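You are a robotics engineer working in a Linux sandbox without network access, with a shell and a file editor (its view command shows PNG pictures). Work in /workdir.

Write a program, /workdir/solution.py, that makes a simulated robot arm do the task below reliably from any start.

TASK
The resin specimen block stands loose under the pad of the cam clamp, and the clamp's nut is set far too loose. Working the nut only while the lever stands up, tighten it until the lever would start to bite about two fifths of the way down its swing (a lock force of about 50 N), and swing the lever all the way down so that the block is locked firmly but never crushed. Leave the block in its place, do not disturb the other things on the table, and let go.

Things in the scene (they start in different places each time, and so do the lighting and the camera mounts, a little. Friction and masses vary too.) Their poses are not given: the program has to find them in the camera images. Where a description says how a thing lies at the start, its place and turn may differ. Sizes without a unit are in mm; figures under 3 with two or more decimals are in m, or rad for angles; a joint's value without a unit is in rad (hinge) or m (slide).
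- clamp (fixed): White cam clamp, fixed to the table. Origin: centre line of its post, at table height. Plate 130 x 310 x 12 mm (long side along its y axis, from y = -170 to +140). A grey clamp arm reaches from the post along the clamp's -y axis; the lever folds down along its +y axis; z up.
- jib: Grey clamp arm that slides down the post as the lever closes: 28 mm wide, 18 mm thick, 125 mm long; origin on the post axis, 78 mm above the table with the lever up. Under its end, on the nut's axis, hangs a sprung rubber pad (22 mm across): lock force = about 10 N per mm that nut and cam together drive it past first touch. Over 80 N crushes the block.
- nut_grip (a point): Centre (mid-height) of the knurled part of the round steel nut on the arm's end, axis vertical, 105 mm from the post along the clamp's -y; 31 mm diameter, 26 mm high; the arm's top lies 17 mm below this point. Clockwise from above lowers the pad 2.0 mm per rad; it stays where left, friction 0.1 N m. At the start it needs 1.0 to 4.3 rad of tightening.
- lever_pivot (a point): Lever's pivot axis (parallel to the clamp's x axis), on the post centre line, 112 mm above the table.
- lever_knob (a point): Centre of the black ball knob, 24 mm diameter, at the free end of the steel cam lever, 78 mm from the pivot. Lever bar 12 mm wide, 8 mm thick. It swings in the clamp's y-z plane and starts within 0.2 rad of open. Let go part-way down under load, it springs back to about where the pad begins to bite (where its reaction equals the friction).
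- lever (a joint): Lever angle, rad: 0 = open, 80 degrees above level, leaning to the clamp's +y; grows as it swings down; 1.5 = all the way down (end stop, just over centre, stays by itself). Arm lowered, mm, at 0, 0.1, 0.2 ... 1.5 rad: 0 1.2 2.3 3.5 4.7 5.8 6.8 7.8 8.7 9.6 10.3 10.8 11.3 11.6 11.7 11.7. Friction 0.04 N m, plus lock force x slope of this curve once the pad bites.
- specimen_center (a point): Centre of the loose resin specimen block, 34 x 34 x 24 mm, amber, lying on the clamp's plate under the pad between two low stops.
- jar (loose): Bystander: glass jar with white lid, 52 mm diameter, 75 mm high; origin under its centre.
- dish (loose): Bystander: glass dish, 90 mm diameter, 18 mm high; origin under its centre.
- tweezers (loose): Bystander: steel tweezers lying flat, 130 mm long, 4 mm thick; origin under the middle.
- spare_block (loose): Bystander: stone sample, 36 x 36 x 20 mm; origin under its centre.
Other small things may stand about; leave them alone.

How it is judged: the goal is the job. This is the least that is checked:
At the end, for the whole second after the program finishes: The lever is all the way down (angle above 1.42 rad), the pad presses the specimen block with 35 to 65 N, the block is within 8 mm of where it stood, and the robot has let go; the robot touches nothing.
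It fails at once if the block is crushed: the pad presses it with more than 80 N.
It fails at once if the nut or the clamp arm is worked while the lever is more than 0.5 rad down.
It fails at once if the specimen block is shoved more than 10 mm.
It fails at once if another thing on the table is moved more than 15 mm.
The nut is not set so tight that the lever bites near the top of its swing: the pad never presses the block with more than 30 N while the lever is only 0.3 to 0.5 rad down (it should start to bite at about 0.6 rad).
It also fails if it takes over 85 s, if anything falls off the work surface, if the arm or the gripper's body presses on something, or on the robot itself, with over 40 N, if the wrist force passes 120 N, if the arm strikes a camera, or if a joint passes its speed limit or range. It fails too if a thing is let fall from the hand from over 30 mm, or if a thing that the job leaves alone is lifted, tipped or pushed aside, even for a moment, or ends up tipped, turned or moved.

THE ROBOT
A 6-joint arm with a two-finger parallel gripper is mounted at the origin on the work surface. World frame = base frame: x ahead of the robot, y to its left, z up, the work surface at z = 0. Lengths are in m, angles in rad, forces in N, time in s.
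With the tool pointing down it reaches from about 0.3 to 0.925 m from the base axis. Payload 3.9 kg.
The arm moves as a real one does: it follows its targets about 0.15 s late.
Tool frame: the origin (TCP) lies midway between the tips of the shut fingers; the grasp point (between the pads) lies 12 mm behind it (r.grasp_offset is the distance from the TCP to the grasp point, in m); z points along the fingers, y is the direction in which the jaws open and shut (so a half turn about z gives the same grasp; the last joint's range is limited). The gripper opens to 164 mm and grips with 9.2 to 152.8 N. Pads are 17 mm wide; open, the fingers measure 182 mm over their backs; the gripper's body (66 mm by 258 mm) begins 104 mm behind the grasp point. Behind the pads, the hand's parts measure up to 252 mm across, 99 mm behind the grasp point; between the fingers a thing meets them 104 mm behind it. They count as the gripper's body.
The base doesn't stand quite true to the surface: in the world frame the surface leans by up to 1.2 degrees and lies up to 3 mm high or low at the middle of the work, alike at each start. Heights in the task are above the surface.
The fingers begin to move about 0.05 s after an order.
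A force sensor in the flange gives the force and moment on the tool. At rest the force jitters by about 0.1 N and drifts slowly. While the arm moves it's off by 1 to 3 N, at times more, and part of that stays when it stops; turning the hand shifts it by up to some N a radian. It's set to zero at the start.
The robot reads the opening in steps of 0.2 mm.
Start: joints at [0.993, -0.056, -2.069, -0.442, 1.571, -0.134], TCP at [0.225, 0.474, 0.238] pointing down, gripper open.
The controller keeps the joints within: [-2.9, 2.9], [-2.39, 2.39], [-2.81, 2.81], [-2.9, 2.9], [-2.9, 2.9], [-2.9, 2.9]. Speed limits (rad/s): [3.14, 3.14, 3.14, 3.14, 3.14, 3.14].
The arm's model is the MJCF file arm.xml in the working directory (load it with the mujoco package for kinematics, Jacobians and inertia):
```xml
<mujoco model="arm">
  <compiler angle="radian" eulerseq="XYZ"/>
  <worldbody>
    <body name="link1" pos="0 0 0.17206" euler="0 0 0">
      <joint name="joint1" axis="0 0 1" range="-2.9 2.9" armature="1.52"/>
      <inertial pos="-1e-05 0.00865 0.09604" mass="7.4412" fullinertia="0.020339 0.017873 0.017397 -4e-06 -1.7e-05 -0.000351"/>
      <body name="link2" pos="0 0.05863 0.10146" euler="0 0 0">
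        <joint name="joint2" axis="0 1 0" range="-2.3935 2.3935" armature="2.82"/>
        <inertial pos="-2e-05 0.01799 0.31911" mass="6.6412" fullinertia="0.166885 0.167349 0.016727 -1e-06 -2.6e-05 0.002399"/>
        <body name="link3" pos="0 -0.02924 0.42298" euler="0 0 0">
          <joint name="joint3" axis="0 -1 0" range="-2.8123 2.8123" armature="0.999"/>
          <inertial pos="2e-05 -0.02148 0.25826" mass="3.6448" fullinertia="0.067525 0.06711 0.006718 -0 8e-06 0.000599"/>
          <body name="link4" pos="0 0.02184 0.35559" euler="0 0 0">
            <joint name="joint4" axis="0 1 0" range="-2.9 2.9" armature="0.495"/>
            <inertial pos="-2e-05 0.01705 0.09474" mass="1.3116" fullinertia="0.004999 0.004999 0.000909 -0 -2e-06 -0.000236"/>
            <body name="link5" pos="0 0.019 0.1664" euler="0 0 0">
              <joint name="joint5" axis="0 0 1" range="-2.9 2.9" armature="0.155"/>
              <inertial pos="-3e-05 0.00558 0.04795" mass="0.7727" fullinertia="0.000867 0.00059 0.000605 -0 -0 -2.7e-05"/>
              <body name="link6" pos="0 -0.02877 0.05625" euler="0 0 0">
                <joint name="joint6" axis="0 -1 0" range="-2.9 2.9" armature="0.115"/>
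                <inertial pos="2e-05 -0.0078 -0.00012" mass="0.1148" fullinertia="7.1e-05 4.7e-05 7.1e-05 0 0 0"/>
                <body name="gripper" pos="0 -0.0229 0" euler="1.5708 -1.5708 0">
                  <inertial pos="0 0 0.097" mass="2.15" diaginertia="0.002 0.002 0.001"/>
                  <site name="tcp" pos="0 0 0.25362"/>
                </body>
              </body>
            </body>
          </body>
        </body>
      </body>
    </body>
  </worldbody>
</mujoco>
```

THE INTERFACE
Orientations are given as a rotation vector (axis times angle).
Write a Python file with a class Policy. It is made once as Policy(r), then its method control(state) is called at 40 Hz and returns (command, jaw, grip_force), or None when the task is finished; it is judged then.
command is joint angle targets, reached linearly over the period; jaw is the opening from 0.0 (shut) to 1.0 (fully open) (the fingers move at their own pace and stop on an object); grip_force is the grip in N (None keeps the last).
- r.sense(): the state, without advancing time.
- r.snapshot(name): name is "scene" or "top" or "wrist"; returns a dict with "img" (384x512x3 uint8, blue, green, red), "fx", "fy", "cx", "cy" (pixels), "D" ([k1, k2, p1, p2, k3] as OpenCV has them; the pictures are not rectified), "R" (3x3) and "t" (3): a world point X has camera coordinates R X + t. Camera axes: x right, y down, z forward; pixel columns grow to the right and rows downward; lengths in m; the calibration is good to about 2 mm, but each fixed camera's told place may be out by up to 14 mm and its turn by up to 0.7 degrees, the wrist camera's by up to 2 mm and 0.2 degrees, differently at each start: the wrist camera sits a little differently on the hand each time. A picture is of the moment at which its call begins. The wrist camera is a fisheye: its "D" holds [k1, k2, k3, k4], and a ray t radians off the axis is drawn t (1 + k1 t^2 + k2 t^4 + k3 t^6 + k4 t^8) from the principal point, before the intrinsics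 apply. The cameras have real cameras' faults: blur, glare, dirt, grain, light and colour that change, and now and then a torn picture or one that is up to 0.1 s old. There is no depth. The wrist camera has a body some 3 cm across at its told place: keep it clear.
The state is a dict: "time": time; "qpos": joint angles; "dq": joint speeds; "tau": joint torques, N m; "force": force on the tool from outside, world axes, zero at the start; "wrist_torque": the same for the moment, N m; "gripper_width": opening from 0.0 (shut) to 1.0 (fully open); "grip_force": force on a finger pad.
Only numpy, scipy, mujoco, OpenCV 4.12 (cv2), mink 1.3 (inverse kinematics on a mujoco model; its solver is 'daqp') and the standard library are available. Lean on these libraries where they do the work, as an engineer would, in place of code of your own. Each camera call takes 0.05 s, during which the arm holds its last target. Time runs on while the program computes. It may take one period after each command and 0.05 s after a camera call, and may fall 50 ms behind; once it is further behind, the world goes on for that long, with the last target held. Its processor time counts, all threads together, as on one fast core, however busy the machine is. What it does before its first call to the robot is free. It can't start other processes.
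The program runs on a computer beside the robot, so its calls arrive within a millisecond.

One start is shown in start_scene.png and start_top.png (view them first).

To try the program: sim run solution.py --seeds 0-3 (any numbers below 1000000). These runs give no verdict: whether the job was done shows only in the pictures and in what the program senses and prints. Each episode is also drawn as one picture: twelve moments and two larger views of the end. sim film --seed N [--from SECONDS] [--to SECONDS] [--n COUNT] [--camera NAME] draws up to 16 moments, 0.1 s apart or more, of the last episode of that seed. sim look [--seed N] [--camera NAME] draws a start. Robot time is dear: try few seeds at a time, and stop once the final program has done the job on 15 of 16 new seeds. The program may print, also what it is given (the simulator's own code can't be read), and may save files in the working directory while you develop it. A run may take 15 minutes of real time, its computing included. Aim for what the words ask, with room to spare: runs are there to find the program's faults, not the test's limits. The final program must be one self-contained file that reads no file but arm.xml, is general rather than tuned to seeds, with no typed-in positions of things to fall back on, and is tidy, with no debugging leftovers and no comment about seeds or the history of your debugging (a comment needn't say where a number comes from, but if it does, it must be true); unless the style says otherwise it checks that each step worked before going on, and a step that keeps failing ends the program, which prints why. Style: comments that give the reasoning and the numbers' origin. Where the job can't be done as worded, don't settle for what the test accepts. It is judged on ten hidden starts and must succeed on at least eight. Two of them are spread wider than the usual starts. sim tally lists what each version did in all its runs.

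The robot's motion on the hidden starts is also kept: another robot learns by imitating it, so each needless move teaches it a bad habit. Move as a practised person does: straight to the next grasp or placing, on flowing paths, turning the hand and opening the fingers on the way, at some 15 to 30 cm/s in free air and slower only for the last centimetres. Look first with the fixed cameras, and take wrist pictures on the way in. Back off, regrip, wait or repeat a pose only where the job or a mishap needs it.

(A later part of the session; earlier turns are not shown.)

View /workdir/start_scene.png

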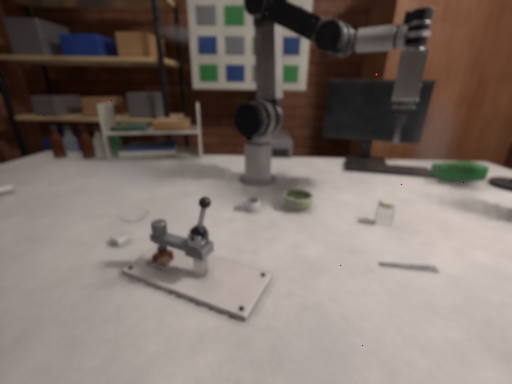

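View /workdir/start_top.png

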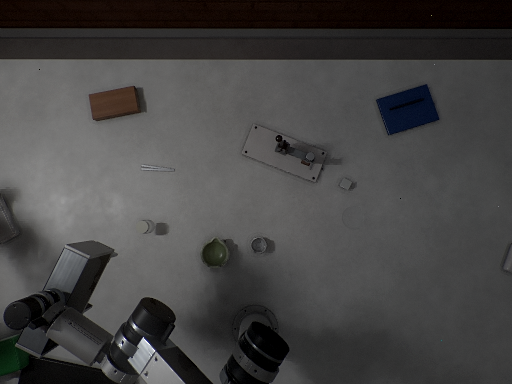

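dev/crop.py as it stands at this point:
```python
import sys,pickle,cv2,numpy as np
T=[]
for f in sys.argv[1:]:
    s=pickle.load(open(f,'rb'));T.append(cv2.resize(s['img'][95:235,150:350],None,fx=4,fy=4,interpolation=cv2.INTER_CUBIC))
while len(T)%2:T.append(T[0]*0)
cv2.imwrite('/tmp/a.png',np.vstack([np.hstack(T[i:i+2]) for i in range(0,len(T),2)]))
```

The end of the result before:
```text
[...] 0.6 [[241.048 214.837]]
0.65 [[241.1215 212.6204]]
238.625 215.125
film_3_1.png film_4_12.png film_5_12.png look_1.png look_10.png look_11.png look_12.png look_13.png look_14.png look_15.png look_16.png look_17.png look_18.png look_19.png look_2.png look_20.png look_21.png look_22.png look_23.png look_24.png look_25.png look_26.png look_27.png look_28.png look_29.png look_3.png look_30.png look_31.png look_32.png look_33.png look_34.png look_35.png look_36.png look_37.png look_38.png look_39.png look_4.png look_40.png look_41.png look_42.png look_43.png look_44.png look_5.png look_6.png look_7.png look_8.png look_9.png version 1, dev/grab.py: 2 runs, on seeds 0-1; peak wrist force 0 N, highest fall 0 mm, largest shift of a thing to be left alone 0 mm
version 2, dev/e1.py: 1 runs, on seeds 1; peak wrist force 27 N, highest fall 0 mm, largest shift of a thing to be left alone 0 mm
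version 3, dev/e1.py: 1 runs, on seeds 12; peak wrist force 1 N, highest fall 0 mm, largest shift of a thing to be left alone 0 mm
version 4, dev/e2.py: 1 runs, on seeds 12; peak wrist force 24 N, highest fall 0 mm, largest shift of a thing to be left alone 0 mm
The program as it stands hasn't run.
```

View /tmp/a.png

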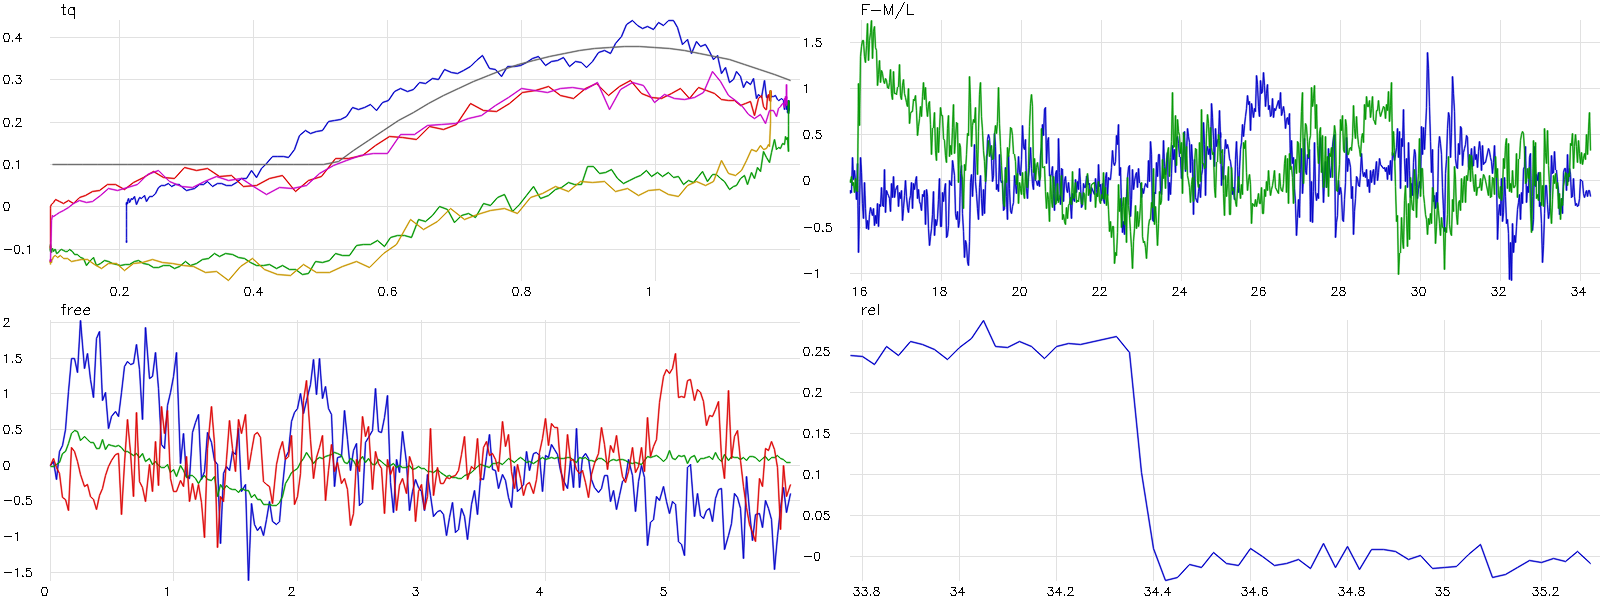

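```bash
cd /workdir; cat > solution.py <<'E'
"""Set the nut of a cam clamp and lock its lever on the specimen block with about 50 N.

The gap under the pad is too small for the cameras to measure, and the bite is only some 3 N at
the knob, which the force sensor gives roughly at best while the arm moves. The sharp gauge is the
lever itself: let go under load, it springs back to just past the bite, and the wrist camera reads
that angle well. So the job goes as a person would do it:

    tighten the nut by a safe first amount, try the lever, let it spring back,
    stand it up and correct the nut (unless it is right already), lock the lever, let go.

Lengths are in m, angles in rad, forces in N. Positions are in the clamp's frame unless said
otherwise, so every path follows the clamp as the pictures refine its pose.
"""
import cv2
import mink
import mujoco
import numpy as np
from scipy.interpolate import BSpline
from scipy.optimize import least_squares
from scipy.spatial.transform import Rotation

cv2.setNumThreads(1)  # the processor time of all threads counts

# ---- The clamp, from the task's description ----
PIVOT = np.array([0.0, 0.0, 0.112])
LEVER_LENGTH = 0.078
LEVER_RAKE = np.radians(80)  # above level, when open
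LEVER_STOP = 1.5
LEVER_FRICTION = 0.04  # N m
KNOB_DIAMETER = 0.024
NUT_TOP = np.array([0.0, -0.105, 0.117])  # with the lever open
NUT_DIAMETER = 0.031
NUT_PITCH = 0.002  # m per rad
PAD_STIFFNESS = 1e4  # N per m
LOCK_FORCE = 50.0
# How far the cam lowers the arm. The table is rounded to 0.1 mm; a quartic follows it within that
# rounding and has a smooth slope.
cam_drop = np.polynomial.Polynomial.fit(
    np.linspace(0, LEVER_STOP, 16),
    1e-3 * np.array([0, 1.2, 2.3, 3.5, 4.7, 5.8, 6.8, 7.8, 8.7, 9.6, 10.3, 10.8, 11.3, 11.6, 11.7, 11.7]), 4)
cam_slope = cam_drop.deriv()
# The dark screw heads in the plate's corners: 14 mm in from its edges, triangulated in wrist pictures.
SCREWS = np.array([[-0.051, -0.156, 0.013], [0.051, -0.156, 0.013], [0.051, 0.126, 0.013], [-0.051, 0.126, 0.013]])

# ---- The plan ----
# The nut needs 1.0 to 4.3 rad, at 20 N per rad. After 2.3 rad the lock force would be 10 to 76 N:
# enough for the lever to bite at every start, and at most 17 N with the lever 0.5 rad down.
FIRST_TURN = 2.3
GOOD_ENOUGH = 5.0  # N off the lock force; a third of the allowed 15 N, the rest is for gauge error
TRIAL_LOAD = 30.0  # a trial swing ends once the pad presses this hard: ample to spring back
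TRIAL_DEPTH = 1.15  # ... or here, beyond which the cam is too flat to push the lever back
LEVER_UP = 0.1  # the middle of the range in which the lever starts
ROUNDS = 4  # of nut and lever; two are usual, and four fit in the 85 s

# ---- The robot ----
PERIOD = 0.025
STROKE = 0.164
OPENING = 0.056  # leaves 12 mm either side of the nut
NUT_GRIP = 40.0  # holds several times the nut's 0.1 N m
KNOB_GRIP = 10.0  # light, so that the ball can turn between the pads
WRIST_RANGE = 2.8  # of the last joint's 2.9
ARM_OFFSET = 0.0702  # the tool hangs this far beside the plane through the base axis (arm.xml)
SENSOR_TO_GRASP = 0.26  # ratio of moment to force, measured with the knob in the hand
BODY_EDGE = 0.125  # the gripper hides wrist camera rays with y/z beyond this (seen in pictures)
FORCE_LIMIT = 35.0  # no step needs this much


class Failure(Exception):
    """A step did not work and cannot be put right."""


# ---------------------------------------------------------------- the mechanism

def knob_at(angle):
    """The knob's centre for a lever angle, or for an array of them."""
    rise = LEVER_RAKE - np.asarray(angle)
    return PIVOT + LEVER_LENGTH * np.stack([0 * rise, np.cos(rise), np.sin(rise)], axis=-1)


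def pad_force(gap, angle):
    """Force on the block, where gap is the pad's clearance with the lever open."""
    return PAD_STIFFNESS * np.maximum(cam_drop(angle) - gap, 0)


def gap_from_rest(angle):
    """The gap for which the pad's reaction just equals the lever's friction at this angle."""
    return cam_drop(angle) - LEVER_FRICTION / (PAD_STIFFNESS * cam_slope(angle))


def gap_from_feel(angles, torques):
    """Rough gap from a downward swing: the best fit of a constant drag plus the pad's reaction."""
    gaps = np.arange(0.002, 0.012, 0.0001)
    drag = torques - pad_force(gaps[:, None], angles) * cam_slope(angles)
    return gaps[::-1][np.argmin(drag.var(axis=1)[::-1])]  # of equal fits, the loosest


# ---------------------------------------------------------------- pictures

def log_grey(img):
    """Log brightness, in which contrast does not depend on the lighting."""
    return np.log(cv2.GaussianBlur(img.mean(axis=2, dtype=np.float32), (0, 0), 0.7) + 5)


def sample(grey, pixels):
    """Interpolated values at an array of (u, v) pixels."""
    flat = pixels.reshape(-1, pixels.shape[-2], 2).astype(np.float32)
    return cv2.remap(grey, flat, None, cv2.INTER_LINEAR, borderMode=cv2.BORDER_REPLICATE).reshape(pixels.shape[:-1])


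def dark_spots(grey, size):
    """Centres and contrasts of the clearest dark spots under size pixels across.

    A spot is darker than its surroundings along every direction, which lines and edges are not.
    """
    diagonal = np.eye(size, dtype=np.uint8)
    strokes = np.ones((1, size), np.uint8), np.ones((size, 1), np.uint8), diagonal, diagonal[::-1].copy()
    depth = np.min([cv2.morphologyEx(grey, cv2.MORPH_BLACKHAT, s) for s in strokes], axis=0)
    half = size // 2 - 1
    peaks = (depth == cv2.dilate(depth, np.ones((5, 5)))) & (depth > 0.08)
    v, u = np.add(np.nonzero(peaks[half:-half, half:-half]), half)
    best = np.argsort(-depth[v, u])[:200]
    v, u = v[best], u[best]
    dv, du = np.mgrid[-half:half + 1, -half:half + 1].reshape(2, -1)
    weight = np.maximum(depth[v[:, None] + dv, u[:, None] + du] - 0.3 * depth[v, u][:, None], 0)
    return np.c_[u, v] + weight @ np.c_[du, dv] / weight.sum(axis=1, keepdims=True), depth[v, u]


def intrinsics(shot):
    matrix = np.array([[shot["fx"], 0, shot["cx"]], [0, shot["fy"], shot["cy"]], [0, 0, 1]])
    return matrix, np.asarray(shot["D"], float)


def find_clamp(shot):
    """The clamp's (x, y, yaw) in the top picture, or None.

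    The screws make a rectangle of known size; the black cam and knob tell its two ends apart.
    """
    grey = log_grey(shot["img"])
    pixels, contrast = dark_spots(grey, 7)
    if len(pixels) < 3:
        return None
    eye = -shot["R"].T @ shot["t"]
    rays = np.c_[cv2.undistortPoints(pixels[None], *intrinsics(shot))[:, 0], np.ones(len(pixels))] @ shot["R"]
    spots = (eye + rays * (SCREWS[0, 2] - eye[2]) / rays[:, 2:]) @ [1, 1j, 0]  # as x + iy
    reachable = (abs(spots) > 0.2) & (abs(spots) < 1.0)
    spots, contrast = spots[reachable], contrast[reachable]

    # Each pair of spots a plate's length apart may be either long side of the rectangle.
    screws = SCREWS @ [1, 1j, 0]
    side = screws[2] - screws[1]
    i, j = np.nonzero(abs(abs(spots - spots[:, None]) - abs(side)) < 0.014)
    turns = np.tile(np.exp(1j * np.angle((spots[j] - spots[i]) / side)), 2)
    middles = np.repeat([screws[0] + side / 2, screws[1] + side / 2], len(i))
    origins = np.tile((spots[i] + spots[j]) / 2, 2) - turns * middles
    misses = abs((origins[:, None] + turns[:, None] * screws)[..., None] - spots)

    black = np.array([PIVOT + [0, 0, 0.01], knob_at(LEVER_UP)])
    bare = np.array([[x, y, 0.012] for x in (-0.04, 0, 0.04) for y in (0.075, 0.105)])
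    darkest = cv2.erode(grey, np.ones((3, 3)))
    best_score, best = 0.0, None
    for miss in misses[(misses < 0.011).any(axis=2).sum(axis=1) >= 3]:
        seen, nearest = miss.min(axis=1) < 0.011, miss.argmin(axis=1)
        found, model = spots[nearest[seen]], screws[seen]
        yaw = np.angle(np.vdot(model - model.mean(), found - found.mean()))
        origin = found.mean() - np.exp(1j * yaw) * model.mean()
        world = Rotation.from_euler("z", yaw).apply(np.r_[black, bare]) + [origin.real, origin.imag, 0]
        uv = cv2.projectPoints(world, shot["R"], shot["t"], *intrinsics(shot))[0][:, 0]
        plate = sample(grey, uv[2:])
        darkness = np.median(plate) - sample(darkest, uv[:2])
        score = darkness.mean() - 3 * plate.std() + np.minimum(contrast[nearest[seen]], 0.25).sum()
        if darkness.min() > 0.3 and score > best_score:
            best_score, best = score, np.array([origin.real, origin.imag, yaw])
    return best


def match_screws(expected, spots, reach, least):
    """Pair expected pixels with spots that share one shift of under reach pixels.

    Returns the indices into expected and their spots; none if fewer than least agree.
    """
    offsets = spots[None] - expected[:, None]
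    best_score, best = 0.0, ([], np.empty((0, 2)))
    for shift in offsets[np.linalg.norm(offsets, axis=2) < reach]:
        miss = np.linalg.norm(offsets - shift, axis=2)
        hit = np.flatnonzero(miss.min(axis=1) < 3.5)
        score = len(hit) - 0.05 * miss.min(axis=1)[hit].sum() - 0.01 * np.linalg.norm(shift)
        if len(hit) >= least and score > best_score:
            best_score, best = score, (hit, spots[miss.argmin(axis=1)[hit]])
    return best


def find_ball(grey, centres, radii, last_row):
    """Centre pixel of a black ball near one of the candidate circles, or None.

    Only the rim above last_row is used, since the gripper's body may hide the rest.
    """
    around = np.linspace(0, 2 * np.pi, 40, endpoint=False)
    outward = np.c_[np.cos(around), np.sin(around)]
    rims = centres[:, None] + radii[:, None, None] * outward
    clear = rims[..., 1] < last_row
    step = np.clip(sample(grey, rims + 2 * outward) - sample(grey, rims - 2 * outward), -0.5, 1.0)
    score = (step * clear).sum(axis=1) / np.maximum(clear.sum(axis=1), 24)
    best = score.argmax()
    if score[best] < 0.4:
        return None

    # The rim is where the brightness climbs fastest along each spoke.
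    along = radii[best] + np.arange(-4, 4.01, 0.25)
    outward = outward[clear[best]]
    profile = np.exp(sample(grey, centres[best] + along[:, None] * outward[:, None]))
    climb = profile[:, 4:] - profile[:, :-4]
    sharp = profile[:, -1] > 1.5 * profile.min(axis=1)
    edge = (centres[best] + along[2:-2][climb.argmax(axis=1), None] * outward)[sharp]
    if len(edge) < 15:
        return None
    fit = least_squares(lambda c: np.r_[np.linalg.norm(edge - c[:2], axis=1) - c[2], c[2] - radii[best]],
                        np.r_[centres[best], radii[best]], loss="cauchy", f_scale=0.4)
    return fit.x[:2] if (abs(fit.fun[:-1]) < 0.6).sum() >= 15 else None


class Survey:
    """The clamp's pose and the lever's angle, fitted to all wrist pictures so far.

    The unknowns are the clamp's place (3), lean (2) and yaw, the wrist camera's mounting error
    (3 + 3), and for each picture its age and the lever's angle in it.
    """

    # How far the shared unknowns may be from their first guess, after the task's tolerances.
    SPREAD = np.array([0.02, 0.02, 0.003, 0.015, 0.015, 0.03] + [0.0012] * 3 + [0.002] * 3)
    PIXEL = 0.3 / 199  # scatter of a feature, as an angle at the wrist camera's focal length

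    def __init__(self, x, y, yaw):
        self.guess = np.r_[x, y, 0, 0, 0, yaw, np.zeros(6)]
        self.shared = self.guess.copy()
        self.own = np.empty((0, 2))  # per picture: age (as a share of 0.1 s) and lever angle
        self.cameras = np.empty((0, 2, 3, 4))  # per picture: world to camera, now and 0.1 s before
        self.marks = np.empty((0, 5))  # per feature: picture, screw number or -1 for the knob, ray

    @staticmethod
    def frame(pose):
        """Origin and axes of the clamp in the world."""
        return pose[:3], Rotation.from_euler("zxy", pose[[5, 3, 4]]).as_matrix()

    def in_camera(self, shared, cameras, points):
        origin, axes = self.frame(shared)
        told = (cameras[..., :3] @ (origin + points @ axes.T)[..., None])[..., 0] + cameras[..., 3]
        return told @ cv2.Rodrigues(shared[9:])[0].T + shared[6:9]

    def refit(self):
        picture, which = self.marks[:, :2].T.astype(int)
        now, before = self.cameras[picture, 0], self.cameras[picture, 1]
        angles = self.own[:, 1].copy()

        def misfit(x):
            own = x[12:].reshape(-1, 2)
            points = np.where(which[:, None] < 0, knob_at(own[picture, 1]), SCREWS[which])
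            seen = self.in_camera(x[:12], now + own[picture, 0, None, None] * (before - now), points)
            off = seen / np.linalg.norm(seen, axis=1, keepdims=True) - self.marks[:, 2:]
            # Most pictures are fresh; the angle's term only pins it where the knob was not seen.
            return np.r_[off.ravel() / self.PIXEL, (x[:12] - self.guess) / self.SPREAD,
                         own[:, 0] / 0.3, own[:, 1] - angles]

        scale = np.r_[self.SPREAD, np.tile([0.3, 0.1], len(self.own))]
        x = least_squares(misfit, np.r_[self.shared, self.own.ravel()], x_scale=scale,
                          loss="soft_l1", f_scale=2.0, ftol=1e-3, max_nfev=12).x
        self.shared, self.own = x[:12], x[12:].reshape(-1, 2)

    def project(self, shot, camera, points):
        """Pixels and distances of points, and whether the gripper's body leaves them in sight."""
        seen = self.in_camera(self.shared, camera, points)
        pixels = cv2.fisheye.projectPoints(seen[None], np.zeros(3), np.zeros(3), *intrinsics(shot))[0][0]
        return pixels, np.linalg.norm(seen, axis=1), seen[:, 1] < BODY_EDGE * seen[:, 2]

    def note(self, shot, which, pixels):
        rays = np.c_[cv2.fisheye.undistortPoints(pixels[None], *intrinsics(shot))[0], np.ones(len(pixels))]
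        rays /= np.linalg.norm(rays, axis=1, keepdims=True)
        self.marks = np.r_[self.marks, np.c_[np.full(len(rays), len(self.own) - 1), which, rays]]

    def add(self, shot, before, low, high):
        """Take in a wrist picture in which the lever is between the angles low and high.

        before is the camera's pose 0.1 s earlier. Returns the lever's angle, or None if not seen.
        """
        camera = np.c_[shot["R"], shot["t"]]
        last_row = shot["cy"] + shot["fy"] * np.arctan(BODY_EDGE)
        grey = log_grey(shot["img"][:int(last_row) + 8])
        expected, _, in_sight = self.project(shot, camera, SCREWS)
        visible = np.flatnonzero(in_sight)
        # The top camera may be 30 mm out, which is some 15 pixels here; later pictures are close.
        reach, least = (8, 2) if len(self.own) else (22, 3)
        hit, pixels = match_screws(expected[visible], dark_spots(grey, 11)[0], reach, least)
        if len(hit) == 0:
            return None
        self.own = np.r_[self.own, [[0, (low + high) / 2]]]
        self.cameras = np.r_[self.cameras, [[camera, before]]]
        self.note(shot, visible[hit], pixels)

        # Look for the knob along its arc and a little to either side, shifted as the screws are.
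        angles = np.repeat(np.arange(low, high, 0.015), 9)
        points = knob_at(angles) + np.outer(np.resize(np.linspace(-0.006, 0.006, 9), len(angles)), [1, 0, 0])
        centres, distance, _ = self.project(shot, camera, points)
        depth = self.project(shot, camera, SCREWS[visible[hit]])[1].mean()
        centres = centres + (pixels - expected[visible[hit]]).mean(axis=0) * depth / distance[:, None]
        ball = find_ball(grey, centres, shot["fx"] * KNOB_DIAMETER / 2 / distance, last_row)
        if ball is not None:
            self.own[-1, 1] = angles[np.linalg.norm(centres - ball, axis=1).argmin()]
            self.note(shot, [-1], ball[None])
        self.refit()
        return None if ball is None else self.own[-1, 1]


# ---------------------------------------------------------------- the arm

class Arm:
    """Kinematics of the tool centre point."""

    def __init__(self):
        model = mujoco.MjModel.from_xml_path("arm.xml")
        self.config = mink.Configuration(model)
        self.task = mink.FrameTask("tcp", "site", position_cost=1.0, orientation_cost=0.3, lm_damping=1e-3)
        self.limits = [mink.ConfigurationLimit(model)]

    def pose(self, joints):
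        self.config.update(joints)
        return self.config.get_transform_frame_to_world("tcp", "site").as_matrix()

    def solve(self, position, axes, joints):
        """Joint angles for a pose close to that of the given joints."""
        self.config.update(joints)
        self.task.set_target(mink.SE3.from_rotation_and_translation(mink.SO3.from_matrix(axes), position))
        for _ in range(2):
            step = mink.solve_ik(self.config, [self.task], 1.0, "daqp", 1e-8, limits=self.limits)
            self.config.integrate_inplace(step, 1.0)
        return self.config.q


class Policy:
    """Each step of the job is a generator that sets the hand's target and yields once a period."""

    def __init__(self, r):
        self.r = r
        self.arm = Arm()
        self.state = r.sense()
        self.joints = self.state["qpos"].copy()
        self.opening, self.grip = STROKE, KNOB_GRIP
        self.survey = None
        self.pose = None  # of the clamp; trails the survey, so that corrections blend in
        self.point = None  # target of the grasp point, between the pads
        self.heading = None  # target yaw of the hand's x axis, the side its camera is on
        self.lever = LEVER_UP
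        self.zero = np.zeros(6)  # force and moment read just before the last grasp
        self.steps = self.run()

    def control(self, state):
        self.state = state
        try:
            next(self.steps)
        except StopIteration:
            return None
        self.pose += 0.2 * (self.survey.shared[:6] - self.pose)
        origin, axes = Survey.frame(self.pose)
        hand = axes @ Rotation.from_euler("xz", [np.pi, self.heading]).as_matrix()
        tip = origin + axes @ self.point + self.r.grasp_offset * hand[:, 2]
        self.joints = self.arm.solve(tip, hand, self.joints)
        return self.joints, self.opening / STROKE, self.grip

    # ---- the job

    def run(self):
        try:
            self.locate()
            yield from self.set_and_lock()
        except Failure as why:
            print("Stopped:", why)
        if self.survey is not None and self.opening < STROKE:
            yield from self.withdraw()

    def set_and_lock(self):
        turn, gauged = FIRST_TURN, False
        for attempt in range(ROUNDS):
            yield from self.turn_nut(turn, from_start=attempt == 0)
            yield from self.fetch_knob()
            if gauged and (yield from self.lock()):
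                return
            force, gauged = yield from self.gauge()
            print(f"The lever rests at {self.lever:.2f} rad: lock force {'' if gauged else 'at most '}{force:.0f} N")
            if gauged and abs(force - LOCK_FORCE) < GOOD_ENOUGH and (yield from self.lock()):
                return
            turn = (LOCK_FORCE - force) / (PAD_STIFFNESS * NUT_PITCH)
            yield from self.stand_lever_up()
        raise Failure(f"the nut was still not right after {ROUNDS} settings")

    def locate(self):
        """Find the clamp from above. Two pictures must agree, as one may be torn."""
        finds = []
        for _ in range(8):
            find = find_clamp(self.r.snapshot("top"))
            if find is None:
                continue
            if any(np.hypot(*(find - other)[:2]) < 0.006 and np.cos(find[2] - other[2]) > 0.998 for other in finds):
                break
            finds.append(find)
        else:
            raise Failure("the top camera does not show the clamp")
        # Count the yaw so that the heading for the knob is the one nearest the wrist's middle.
        x, y, yaw = find
        yaw = (yaw + 1.5 * np.pi - self.base_angle(x, y)) % (2 * np.pi) - 1.5 * np.pi + self.base_angle(x, y)
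        self.survey = Survey(x, y, yaw)
        self.pose = self.survey.shared[:6].copy()
        self.point = self.grasp_point()
        self.heading = self.joints[0] - self.joints[5] - yaw
        self.state = self.r.sense()

    def turn_nut(self, turn, from_start):
        """Go to the nut and turn it clockwise by turn, in one stroke."""
        # Grip the top 15 mm: the gripper's body then sweeps 10 mm above the standing knob.
        def nut():
            return NUT_TOP - [0, 0, cam_drop(self.lever) + 0.015 - self.r.grasp_offset]

        # End the stroke at the knob's heading if there is time to wind up on the way; else share it.
        low, high = self.wrist_range(NUT_TOP)
        start = np.clip(np.pi / 2 + (turn if from_start else turn / 2), low + max(turn, 0), high + min(turn, 0))
        self.opening = OPENING
        if from_start:
            yield from self.approach(nut(), start)
        else:
            yield from self.travel(self.hop(nut(), self.point)[::-1], start, turning=(0.25, 1.0))
        yield from self.grasp("nut", NUT_DIAMETER, NUT_GRIP, np.diag([1, 1, 0]))

        torque = 0.0
        for done in self.ramp(abs(turn), speed=1.6, accel=4.0):
            self.heading = start - np.sign(turn) * done
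            self.give_way(np.diag([1, 1, 0]))
            torque = max(torque, abs(self.load()[1][2]))
            yield
        yield from self.settle()
        # The pads would slip at about 1 N m; well under that, the nut has turned with the hand.
        if torque > 0.5 or not self.holds(NUT_DIAMETER):
            raise Failure(f"the nut did not turn with the hand (torque {torque:.2f} N m)")
        yield from self.release()

    def approach(self, nut, heading):
        """One sweep from the start, over the lever and down around the nut, taking pictures on the way."""
        height = 0.26  # the fingertips pass some 45 mm over the knob
        above = np.r_[nut[:2], height]
        back = np.r_[self.point[:2], height] - above
        corner = above + back * min(0.2 / np.linalg.norm(back), 0.5)
        angles = []

        def ready():
            return len(self.survey.own) >= 2 and len(angles) > 0

        def take_picture():
            angle = self.look(-0.1, 0.3)
            if angle is not None:
                angles.append(angle)

        due = 0.0
        path = [self.point, corner, above, nut + [0, 0, 0.02], nut]
        for _ in self.travel(path, heading, turning=(0.0, 0.75), accel=0.3,
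                             stop=lambda: self.point[2] < 0.19 and not ready()):
            yield
            near = np.linalg.norm((self.point - nut)[:2]) < 0.1
            if near and len(self.survey.own) < 3 and self.state["time"] >= due:
                take_picture()
                due = self.state["time"] + 0.2
        if not np.allclose(self.point, nut):
            raise Failure("the wrist camera does not show the clamp and its knob")
        take_picture()
        self.lever = np.median(angles)

    def fetch_knob(self):
        """From the nut, slide the open fingers either side of the knob and take it."""
        yield from self.travel(self.hop(self.point, knob_at(self.lever)), self.knob_heading(), turning=(0.0, 0.75))
        yield from self.grasp("knob", KNOB_DIAMETER, KNOB_GRIP, np.diag([1, 0, 0]))

    def gauge(self):
        """Load the lever, let it spring back, read its angle and take it again.

        Returns the lock force, and whether the lever did spring back. If not, the pad had hardly
        bitten, and the force is only an upper bound.
        """
        gap = yield from self.swing(TRIAL_DEPTH, most=TRIAL_LOAD)
        while True:
            let_go = self.lever
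            yield from self.release()
            rests = np.linspace(0.2, let_go, 50)
            yield from self.follow_knob(np.interp(gap, gap_from_rest(rests), rests), let_go)
            yield from self.grasp("knob", KNOB_DIAMETER, KNOB_GRIP, np.diag([1, 0, 0]))
            sprang = self.lever < let_go - 0.08
            if sprang or let_go > TRIAL_DEPTH - 0.1:
                return pad_force(gap_from_rest(self.lever), LEVER_STOP), sprang
            # The feel was misleading and ended the swing before the bite.
            gap = yield from self.swing(min(let_go + 0.3, TRIAL_DEPTH))

    def follow_knob(self, expected, let_go):
        """Move the open fingers along the arc to where the knob has come to rest."""
        # The gripper's body hides a knob that is higher up the arc than the fingers, so err upward.
        for angle in expected - 0.04 - np.array([0, 0.15, 0.3, 0.5]):
            yield from self.along_arc(max(angle, LEVER_UP))
            rest = yield from self.read_lever(LEVER_UP, let_go + 0.15)
            if rest is not None:
                yield from self.along_arc(rest)
                return
        raise Failure("the knob was not seen after the lever was let go")

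    def stand_lever_up(self):
        yield from self.swing(LEVER_UP)
        yield from self.release()
        angle = yield from self.read_lever(-0.1, 0.7)
        if angle is not None:
            if angle > 0.3:
                raise Failure(f"the lever did not stay up ({angle:.2f} rad), so the nut may not be worked")
            self.lever = angle

    def lock(self):
        """Swing the lever down to its stop and let go. False, with the knob held, if it feels too hard."""
        # Aim 2 mm past the stop to be sure of reaching it; the ball then slides in the light grip.
        goal = LEVER_STOP + 0.025
        yield from self.swing(goal, most=70.0)
        if self.lever < TRIAL_DEPTH:
            return False
        for _ in range(2):
            yield from self.release()
            angle = yield from self.read_lever(0.9, 1.7)
            if angle is None:
                raise Failure("the knob was not seen at its stop")
            if angle > 1.45:
                print(f"Locked: the lever stays at {angle:.2f} rad")
                return True
            yield from self.along_arc(angle)
            yield from self.grasp("knob", KNOB_DIAMETER, KNOB_GRIP, np.diag([1, 0, 0]))
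            yield from self.swing(goal + 0.025)
        raise Failure("the lever does not stay down")

    def withdraw(self):
        """Let go and rise clear of the clamp."""
        self.opening = OPENING
        if self.state["grip_force"] > 0:
            yield from self.wait(0.3)
        start = self.point
        for done in self.ramp(0.06, speed=0.2, accel=0.6):
            self.point = start + [0, 0, done]
            yield
        yield from self.wait(0.2)

    # ---- moves

    def ramp(self, length, speed, accel, stop=None):
        """Distances along a move that speeds up and slows down evenly; it brakes once stop() is true."""
        done, rate, then = 0.0, 0.0, self.state["time"] - PERIOD
        while done < length:
            # Pictures take time, so go by the clock.
            dt, then = np.clip(self.state["time"] - then, PERIOD, 3 * PERIOD), self.state["time"]
            rate = min(rate + accel * dt, speed, np.sqrt(2 * accel * (length - done)))
            done = min(done + rate * dt, length)
            yield done
            if stop is not None and stop():
                length, stop = min(length, done + rate ** 2 / (2 * accel)), None

    def travel(self, corners, heading, turning=(0.0, 1.0), accel=0.6, stop=None):
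        """Move through free air on a curve that rounds the corners, turning over the given part of it."""
        knots = np.r_[0, 0, np.linspace(0, 1, len(corners) - 1), 1, 1]
        curve = BSpline(knots, np.array(corners), 2)(np.linspace(0, 1, 200))
        along = np.r_[0, np.cumsum(np.linalg.norm(np.diff(curve, axis=0), axis=1))]
        first, turn = self.heading, heading - self.heading
        span = along[-1] * (turning[1] - turning[0])
        # The eased turn peaks at 1.5 times its mean rate; keep that to 2.3 of the joint's 3.14 rad/s.
        speed = min(0.28, 2.3 * span / (1.5 * abs(turn) + 1e-6))
        for done in self.ramp(along[-1], speed, accel, stop):
            self.point = np.array([np.interp(done, along, c) for c in curve.T])
            share = np.clip((done - turning[0] * along[-1]) / span, 0, 1)
            self.heading = first + turn * share ** 2 * (3 - 2 * share)
            self.check_force()
            yield

    @staticmethod
    def hop(nut, knob):
        """Corners of the way from the nut to the knob: straight up off the nut, then level."""
        return [nut, nut + [0, 0, 0.02], np.r_[nut[:2], knob[2]], knob - [0, 0.02, 0], knob]

    def along_arc(self, angle):
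        """Move the open fingers along the knob's arc."""
        first, offset = self.lever, self.point - knob_at(self.lever)
        for done in self.ramp(abs(angle - first), speed=2.0, accel=7.0):
            self.lever = first + np.sign(angle - first) * done
            self.point = knob_at(self.lever) + offset * [1, *[1 - done / abs(angle - first)] * 2]
            self.check_force()
            yield

    def swing(self, angle, most=np.inf):
        """Swing the held knob to angle, or until the pad seems to press with most. Returns the gap as felt."""
        first, felt, gap = self.lever, [], np.inf

        def hard():
            return len(felt) > 0 and felt[-1][0] < 1.0 and pad_force(gap, felt[-1][0]) > most

        for done in self.ramp(abs(angle - first), speed=1.0, accel=4.0, stop=hard):
            reached = first + np.sign(angle - first) * done
            self.point = self.point + knob_at(reached) - knob_at(self.lever)
            self.lever = reached
            # Yield across the swing, where the lever cannot.
            forward = np.cross((knob_at(reached) - PIVOT) / LEVER_LENGTH, [1, 0, 0])
            self.give_way(np.eye(3) - np.outer(forward, forward))
            now, torque = self.feel_lever()
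            if now > first + 0.08:  # by then the pads' drag on the ball has built up
                felt.append((now, torque))
                gap = gap_from_feel(*np.transpose(felt))
            yield
        yield from self.settle()
        if not self.holds(KNOB_DIAMETER):
            raise Failure("the knob slipped out of the fingers")
        return gap

    def grasp(self, name, diameter, grip, free):
        """Shut the fingers on a fixed part, letting it centre the hand in the free directions."""
        yield from self.settle()
        self.zero = np.r_[self.state["force"], self.state["wrist_torque"]]
        self.opening, self.grip = 0.0, grip
        for _ in range(40):
            self.give_way(free)
            yield
            if self.holds(diameter):
                return
        raise Failure(f"the fingers missed the {name} (opening {self.state['gripper_width'] * STROKE * 1e3:.0f} mm)")

    def release(self):
        self.opening = OPENING
        for _ in range(40):
            yield
            if self.state["gripper_width"] * STROKE > OPENING - 0.008:
                return
        raise Failure("the fingers do not open")

    def settle(self):
        """Let the arm, which runs 0.15 s late, catch up with its target."""
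        for _ in range(16):
            yield
            if abs(self.state["dq"]).max() < 0.03:
                return

    @staticmethod
    def wait(seconds):
        for _ in range(round(seconds / PERIOD)):
            yield

    def give_way(self, free):
        """Drift with the contact force in the free directions.

        The arm's stiffness is about 10 N/mm, so 0.3 mm/s per N relaxes a misfit in 0.3 s, twice
        the arm's delay. The first 2 N may be sensor error.
        """
        self.check_force()
        force = free @ self.load()[0]
        self.point = self.point + 3e-4 * PERIOD * force * (1 - 2.0 / max(np.linalg.norm(force), 2.0))

    # ---- senses

    def look(self, low, high):
        """Add a wrist picture to the survey; returns the lever's angle if the knob was seen."""
        state = self.r.sense()
        shot = self.r.snapshot("wrist")
        moved = self.arm.pose(state["qpos"]) @ np.linalg.inv(self.arm.pose(state["qpos"] - 0.1 * state["dq"]))
        angle = self.survey.add(shot, np.c_[shot["R"], shot["t"]] @ moved, low, high)
        self.state = self.r.sense()
        return angle

    def read_lever(self, low, high):
        """The lever's angle as seen from where the hand stands, or None."""
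        yield from self.settle()
        for _ in range(2):
            angle = self.look(low, high)
            if angle is not None:
                return angle
            yield
        return None

    def load(self):
        """Force and moment on the tool since the last grasp began, in the clamp's axes."""
        wrench = np.r_[self.state["force"], self.state["wrist_torque"]] - self.zero
        return wrench.reshape(2, 3) @ Survey.frame(self.pose)[1]

    def feel_lever(self):
        """The held lever's angle, and the torque with which it resists going down."""
        _, y, z = self.grasp_point() - PIVOT
        force, moment = self.load()
        # The moment gives the sideways force with much less noise than the force reading does.
        return LEVER_RAKE - np.arctan2(z, y), y * force[2] - z * moment[0] / SENSOR_TO_GRASP

    def grasp_point(self):
        origin, axes = Survey.frame(self.pose)
        return (self.arm.pose(self.state["qpos"])[:3] @ [0, 0, -self.r.grasp_offset, 1] - origin) @ axes

    def holds(self, diameter):
        return self.state["grip_force"] > 0.7 * self.grip and abs(self.state["gripper_width"] * STROKE - diameter) < 0.003

    def check_force(self):
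        force = np.linalg.norm(self.state["force"])
        if force > FORCE_LIMIT:
            raise Failure(f"the hand met an unexpected {force:.0f} N")

    @staticmethod
    def base_angle(x, y):
        """The first joint's angle with the tool pointing down over this world point."""
        return np.arctan2(y, x) - np.arcsin(ARM_OFFSET / np.hypot(x, y))

    def wrist_range(self, point):
        """The least and greatest heading that the last joint allows over point."""
        origin, axes = Survey.frame(self.pose)
        middle = self.base_angle(*(origin + axes @ point)[:2]) - self.pose[5]
        return middle - WRIST_RANGE, middle + WRIST_RANGE

    def knob_heading(self):
        """Jaws along the pivot axis and the camera beyond the knob, as nearly as the wrist allows."""
        lows, highs = zip(self.wrist_range(knob_at(0)), self.wrist_range(knob_at(LEVER_STOP)))
        return np.clip(np.pi / 2, max(lows), min(highs))
E
cat > dev/ttop.py <<'E'
import sys,pickle,glob,time;sys.path.insert(0,'.')
from solution import *
g=pickle.load(open(sorted(glob.glob('data/g_*'))[1],'rb'));T=[]
for i in range(3,45):
    s=dict(g['top']);s['img']=cv2.imread(f'pics/look_{i}.png');t=time.process_time();b=find_clamp(s);t=time.process_time()-t
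    print(i,None if b is None else (b[:2].round(3),round(np.degrees(b[2]))),round(t*1e3))
    im=s['img'].copy()
    if b is not None:
        W=Rotation.from_euler('z',b[2]).apply(np.r_[SCREWS,[knob_at(.1),NUT_TOP]])+[*b[:2],0]
        for k,u in enumerate(cv2.projectPoints(W,s['R'],s['t'],*intrinsics(s))[0][:,0]):cv2.circle(im,tuple(u.round().astype(int).tolist()),5,(0,255,0) if k<5 else (0,0,255),1)
    T.append(im[90:270,140:380])
cv2.imwrite('/tmp/a.png',np.vstack([np.hstack(T[i:i+7]) for i in range(0,42,7)]))
E
python dev/ttop.py
```

View /tmp/a.png

```text
3 (array([ 0.573, -0.083]), -18) 51
4 (array([0.509, 0.017]), -11) 66
5 (array([0.592, 0.056]), -25) 111
6 (array([-0.002,  0.727]), 111) 36
7 (array([0.562, 0.056]), -25) 112
8 (array([0.462, 0.007]), -5) 34
9 (array([ 0.477, -0.086]), 12) 213
10 (array([ 0.647, -0.167]), -32) 102
11 (array([ 0.624, -0.089]), -49) 24
12 (array([0.456, 0.153]), 2) 121
13 (array([0.611, 0.117]), -2) 53
14 (array([0.452, 0.054]), 40) 68
15 (array([ 0.415, -0.092]), -16) 98
16 (array([0.529, 0.103]), -27) 83
17 (array([ 0.563, -0.046]), 6) 204
18 (array([0.618, 0.086]), 10) 33
19 (array([0.503, 0.082]), 15) 114
20 (array([ 0.5  , -0.174]), -3) 41
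21 (array([ 0.484, -0.082]), 2) 62
22 (array([ 0.467, -0.071]), -19) 59
23 (array([0.684, 0.177]), 7) 96
24 (array([ 0.421, -0.039]), -10) 99
25 (array([ 0.486, -0.115]), -9) 118
26 (array([ 0.613, -0.019]), 17) 40
27 (array([0.478, 0.01 ]), -26) 28
28 (array([0.639, 0.073]), -16) 167
29 (array([0.489, 0.039]), -3) 130
30 (array([ 0.567, -0.103]), 25) 135
31 (array([0.461, 0.027]), -23) 67
32 (array([ 0.476, -0.001]), 21) 18
33 (array([0.483, 0.031]), 2) 108
34 (array([0.014, 0.706]), 110) 97
35 (array([0.523, 0.009]), -21) 74
36 (array([0.514, 0.155]), 11) 32
37 (array([0.594, 0.057]), 35) 71
38 (array([ 0.527, -0.137]), 12) 147
39 (array([ 0.574, -0.112]), 1) 38
40 (array([ 0.636, -0.076]), 17) 60
41 (array([ 0.636, -0.031]), 29) 106
42 (array([0.614, 0.069]), -26) 18
43 (array([ 0.652, -0.104]), -3) 70
44 (array([ 0.464, -0.104]), -3) 49
```

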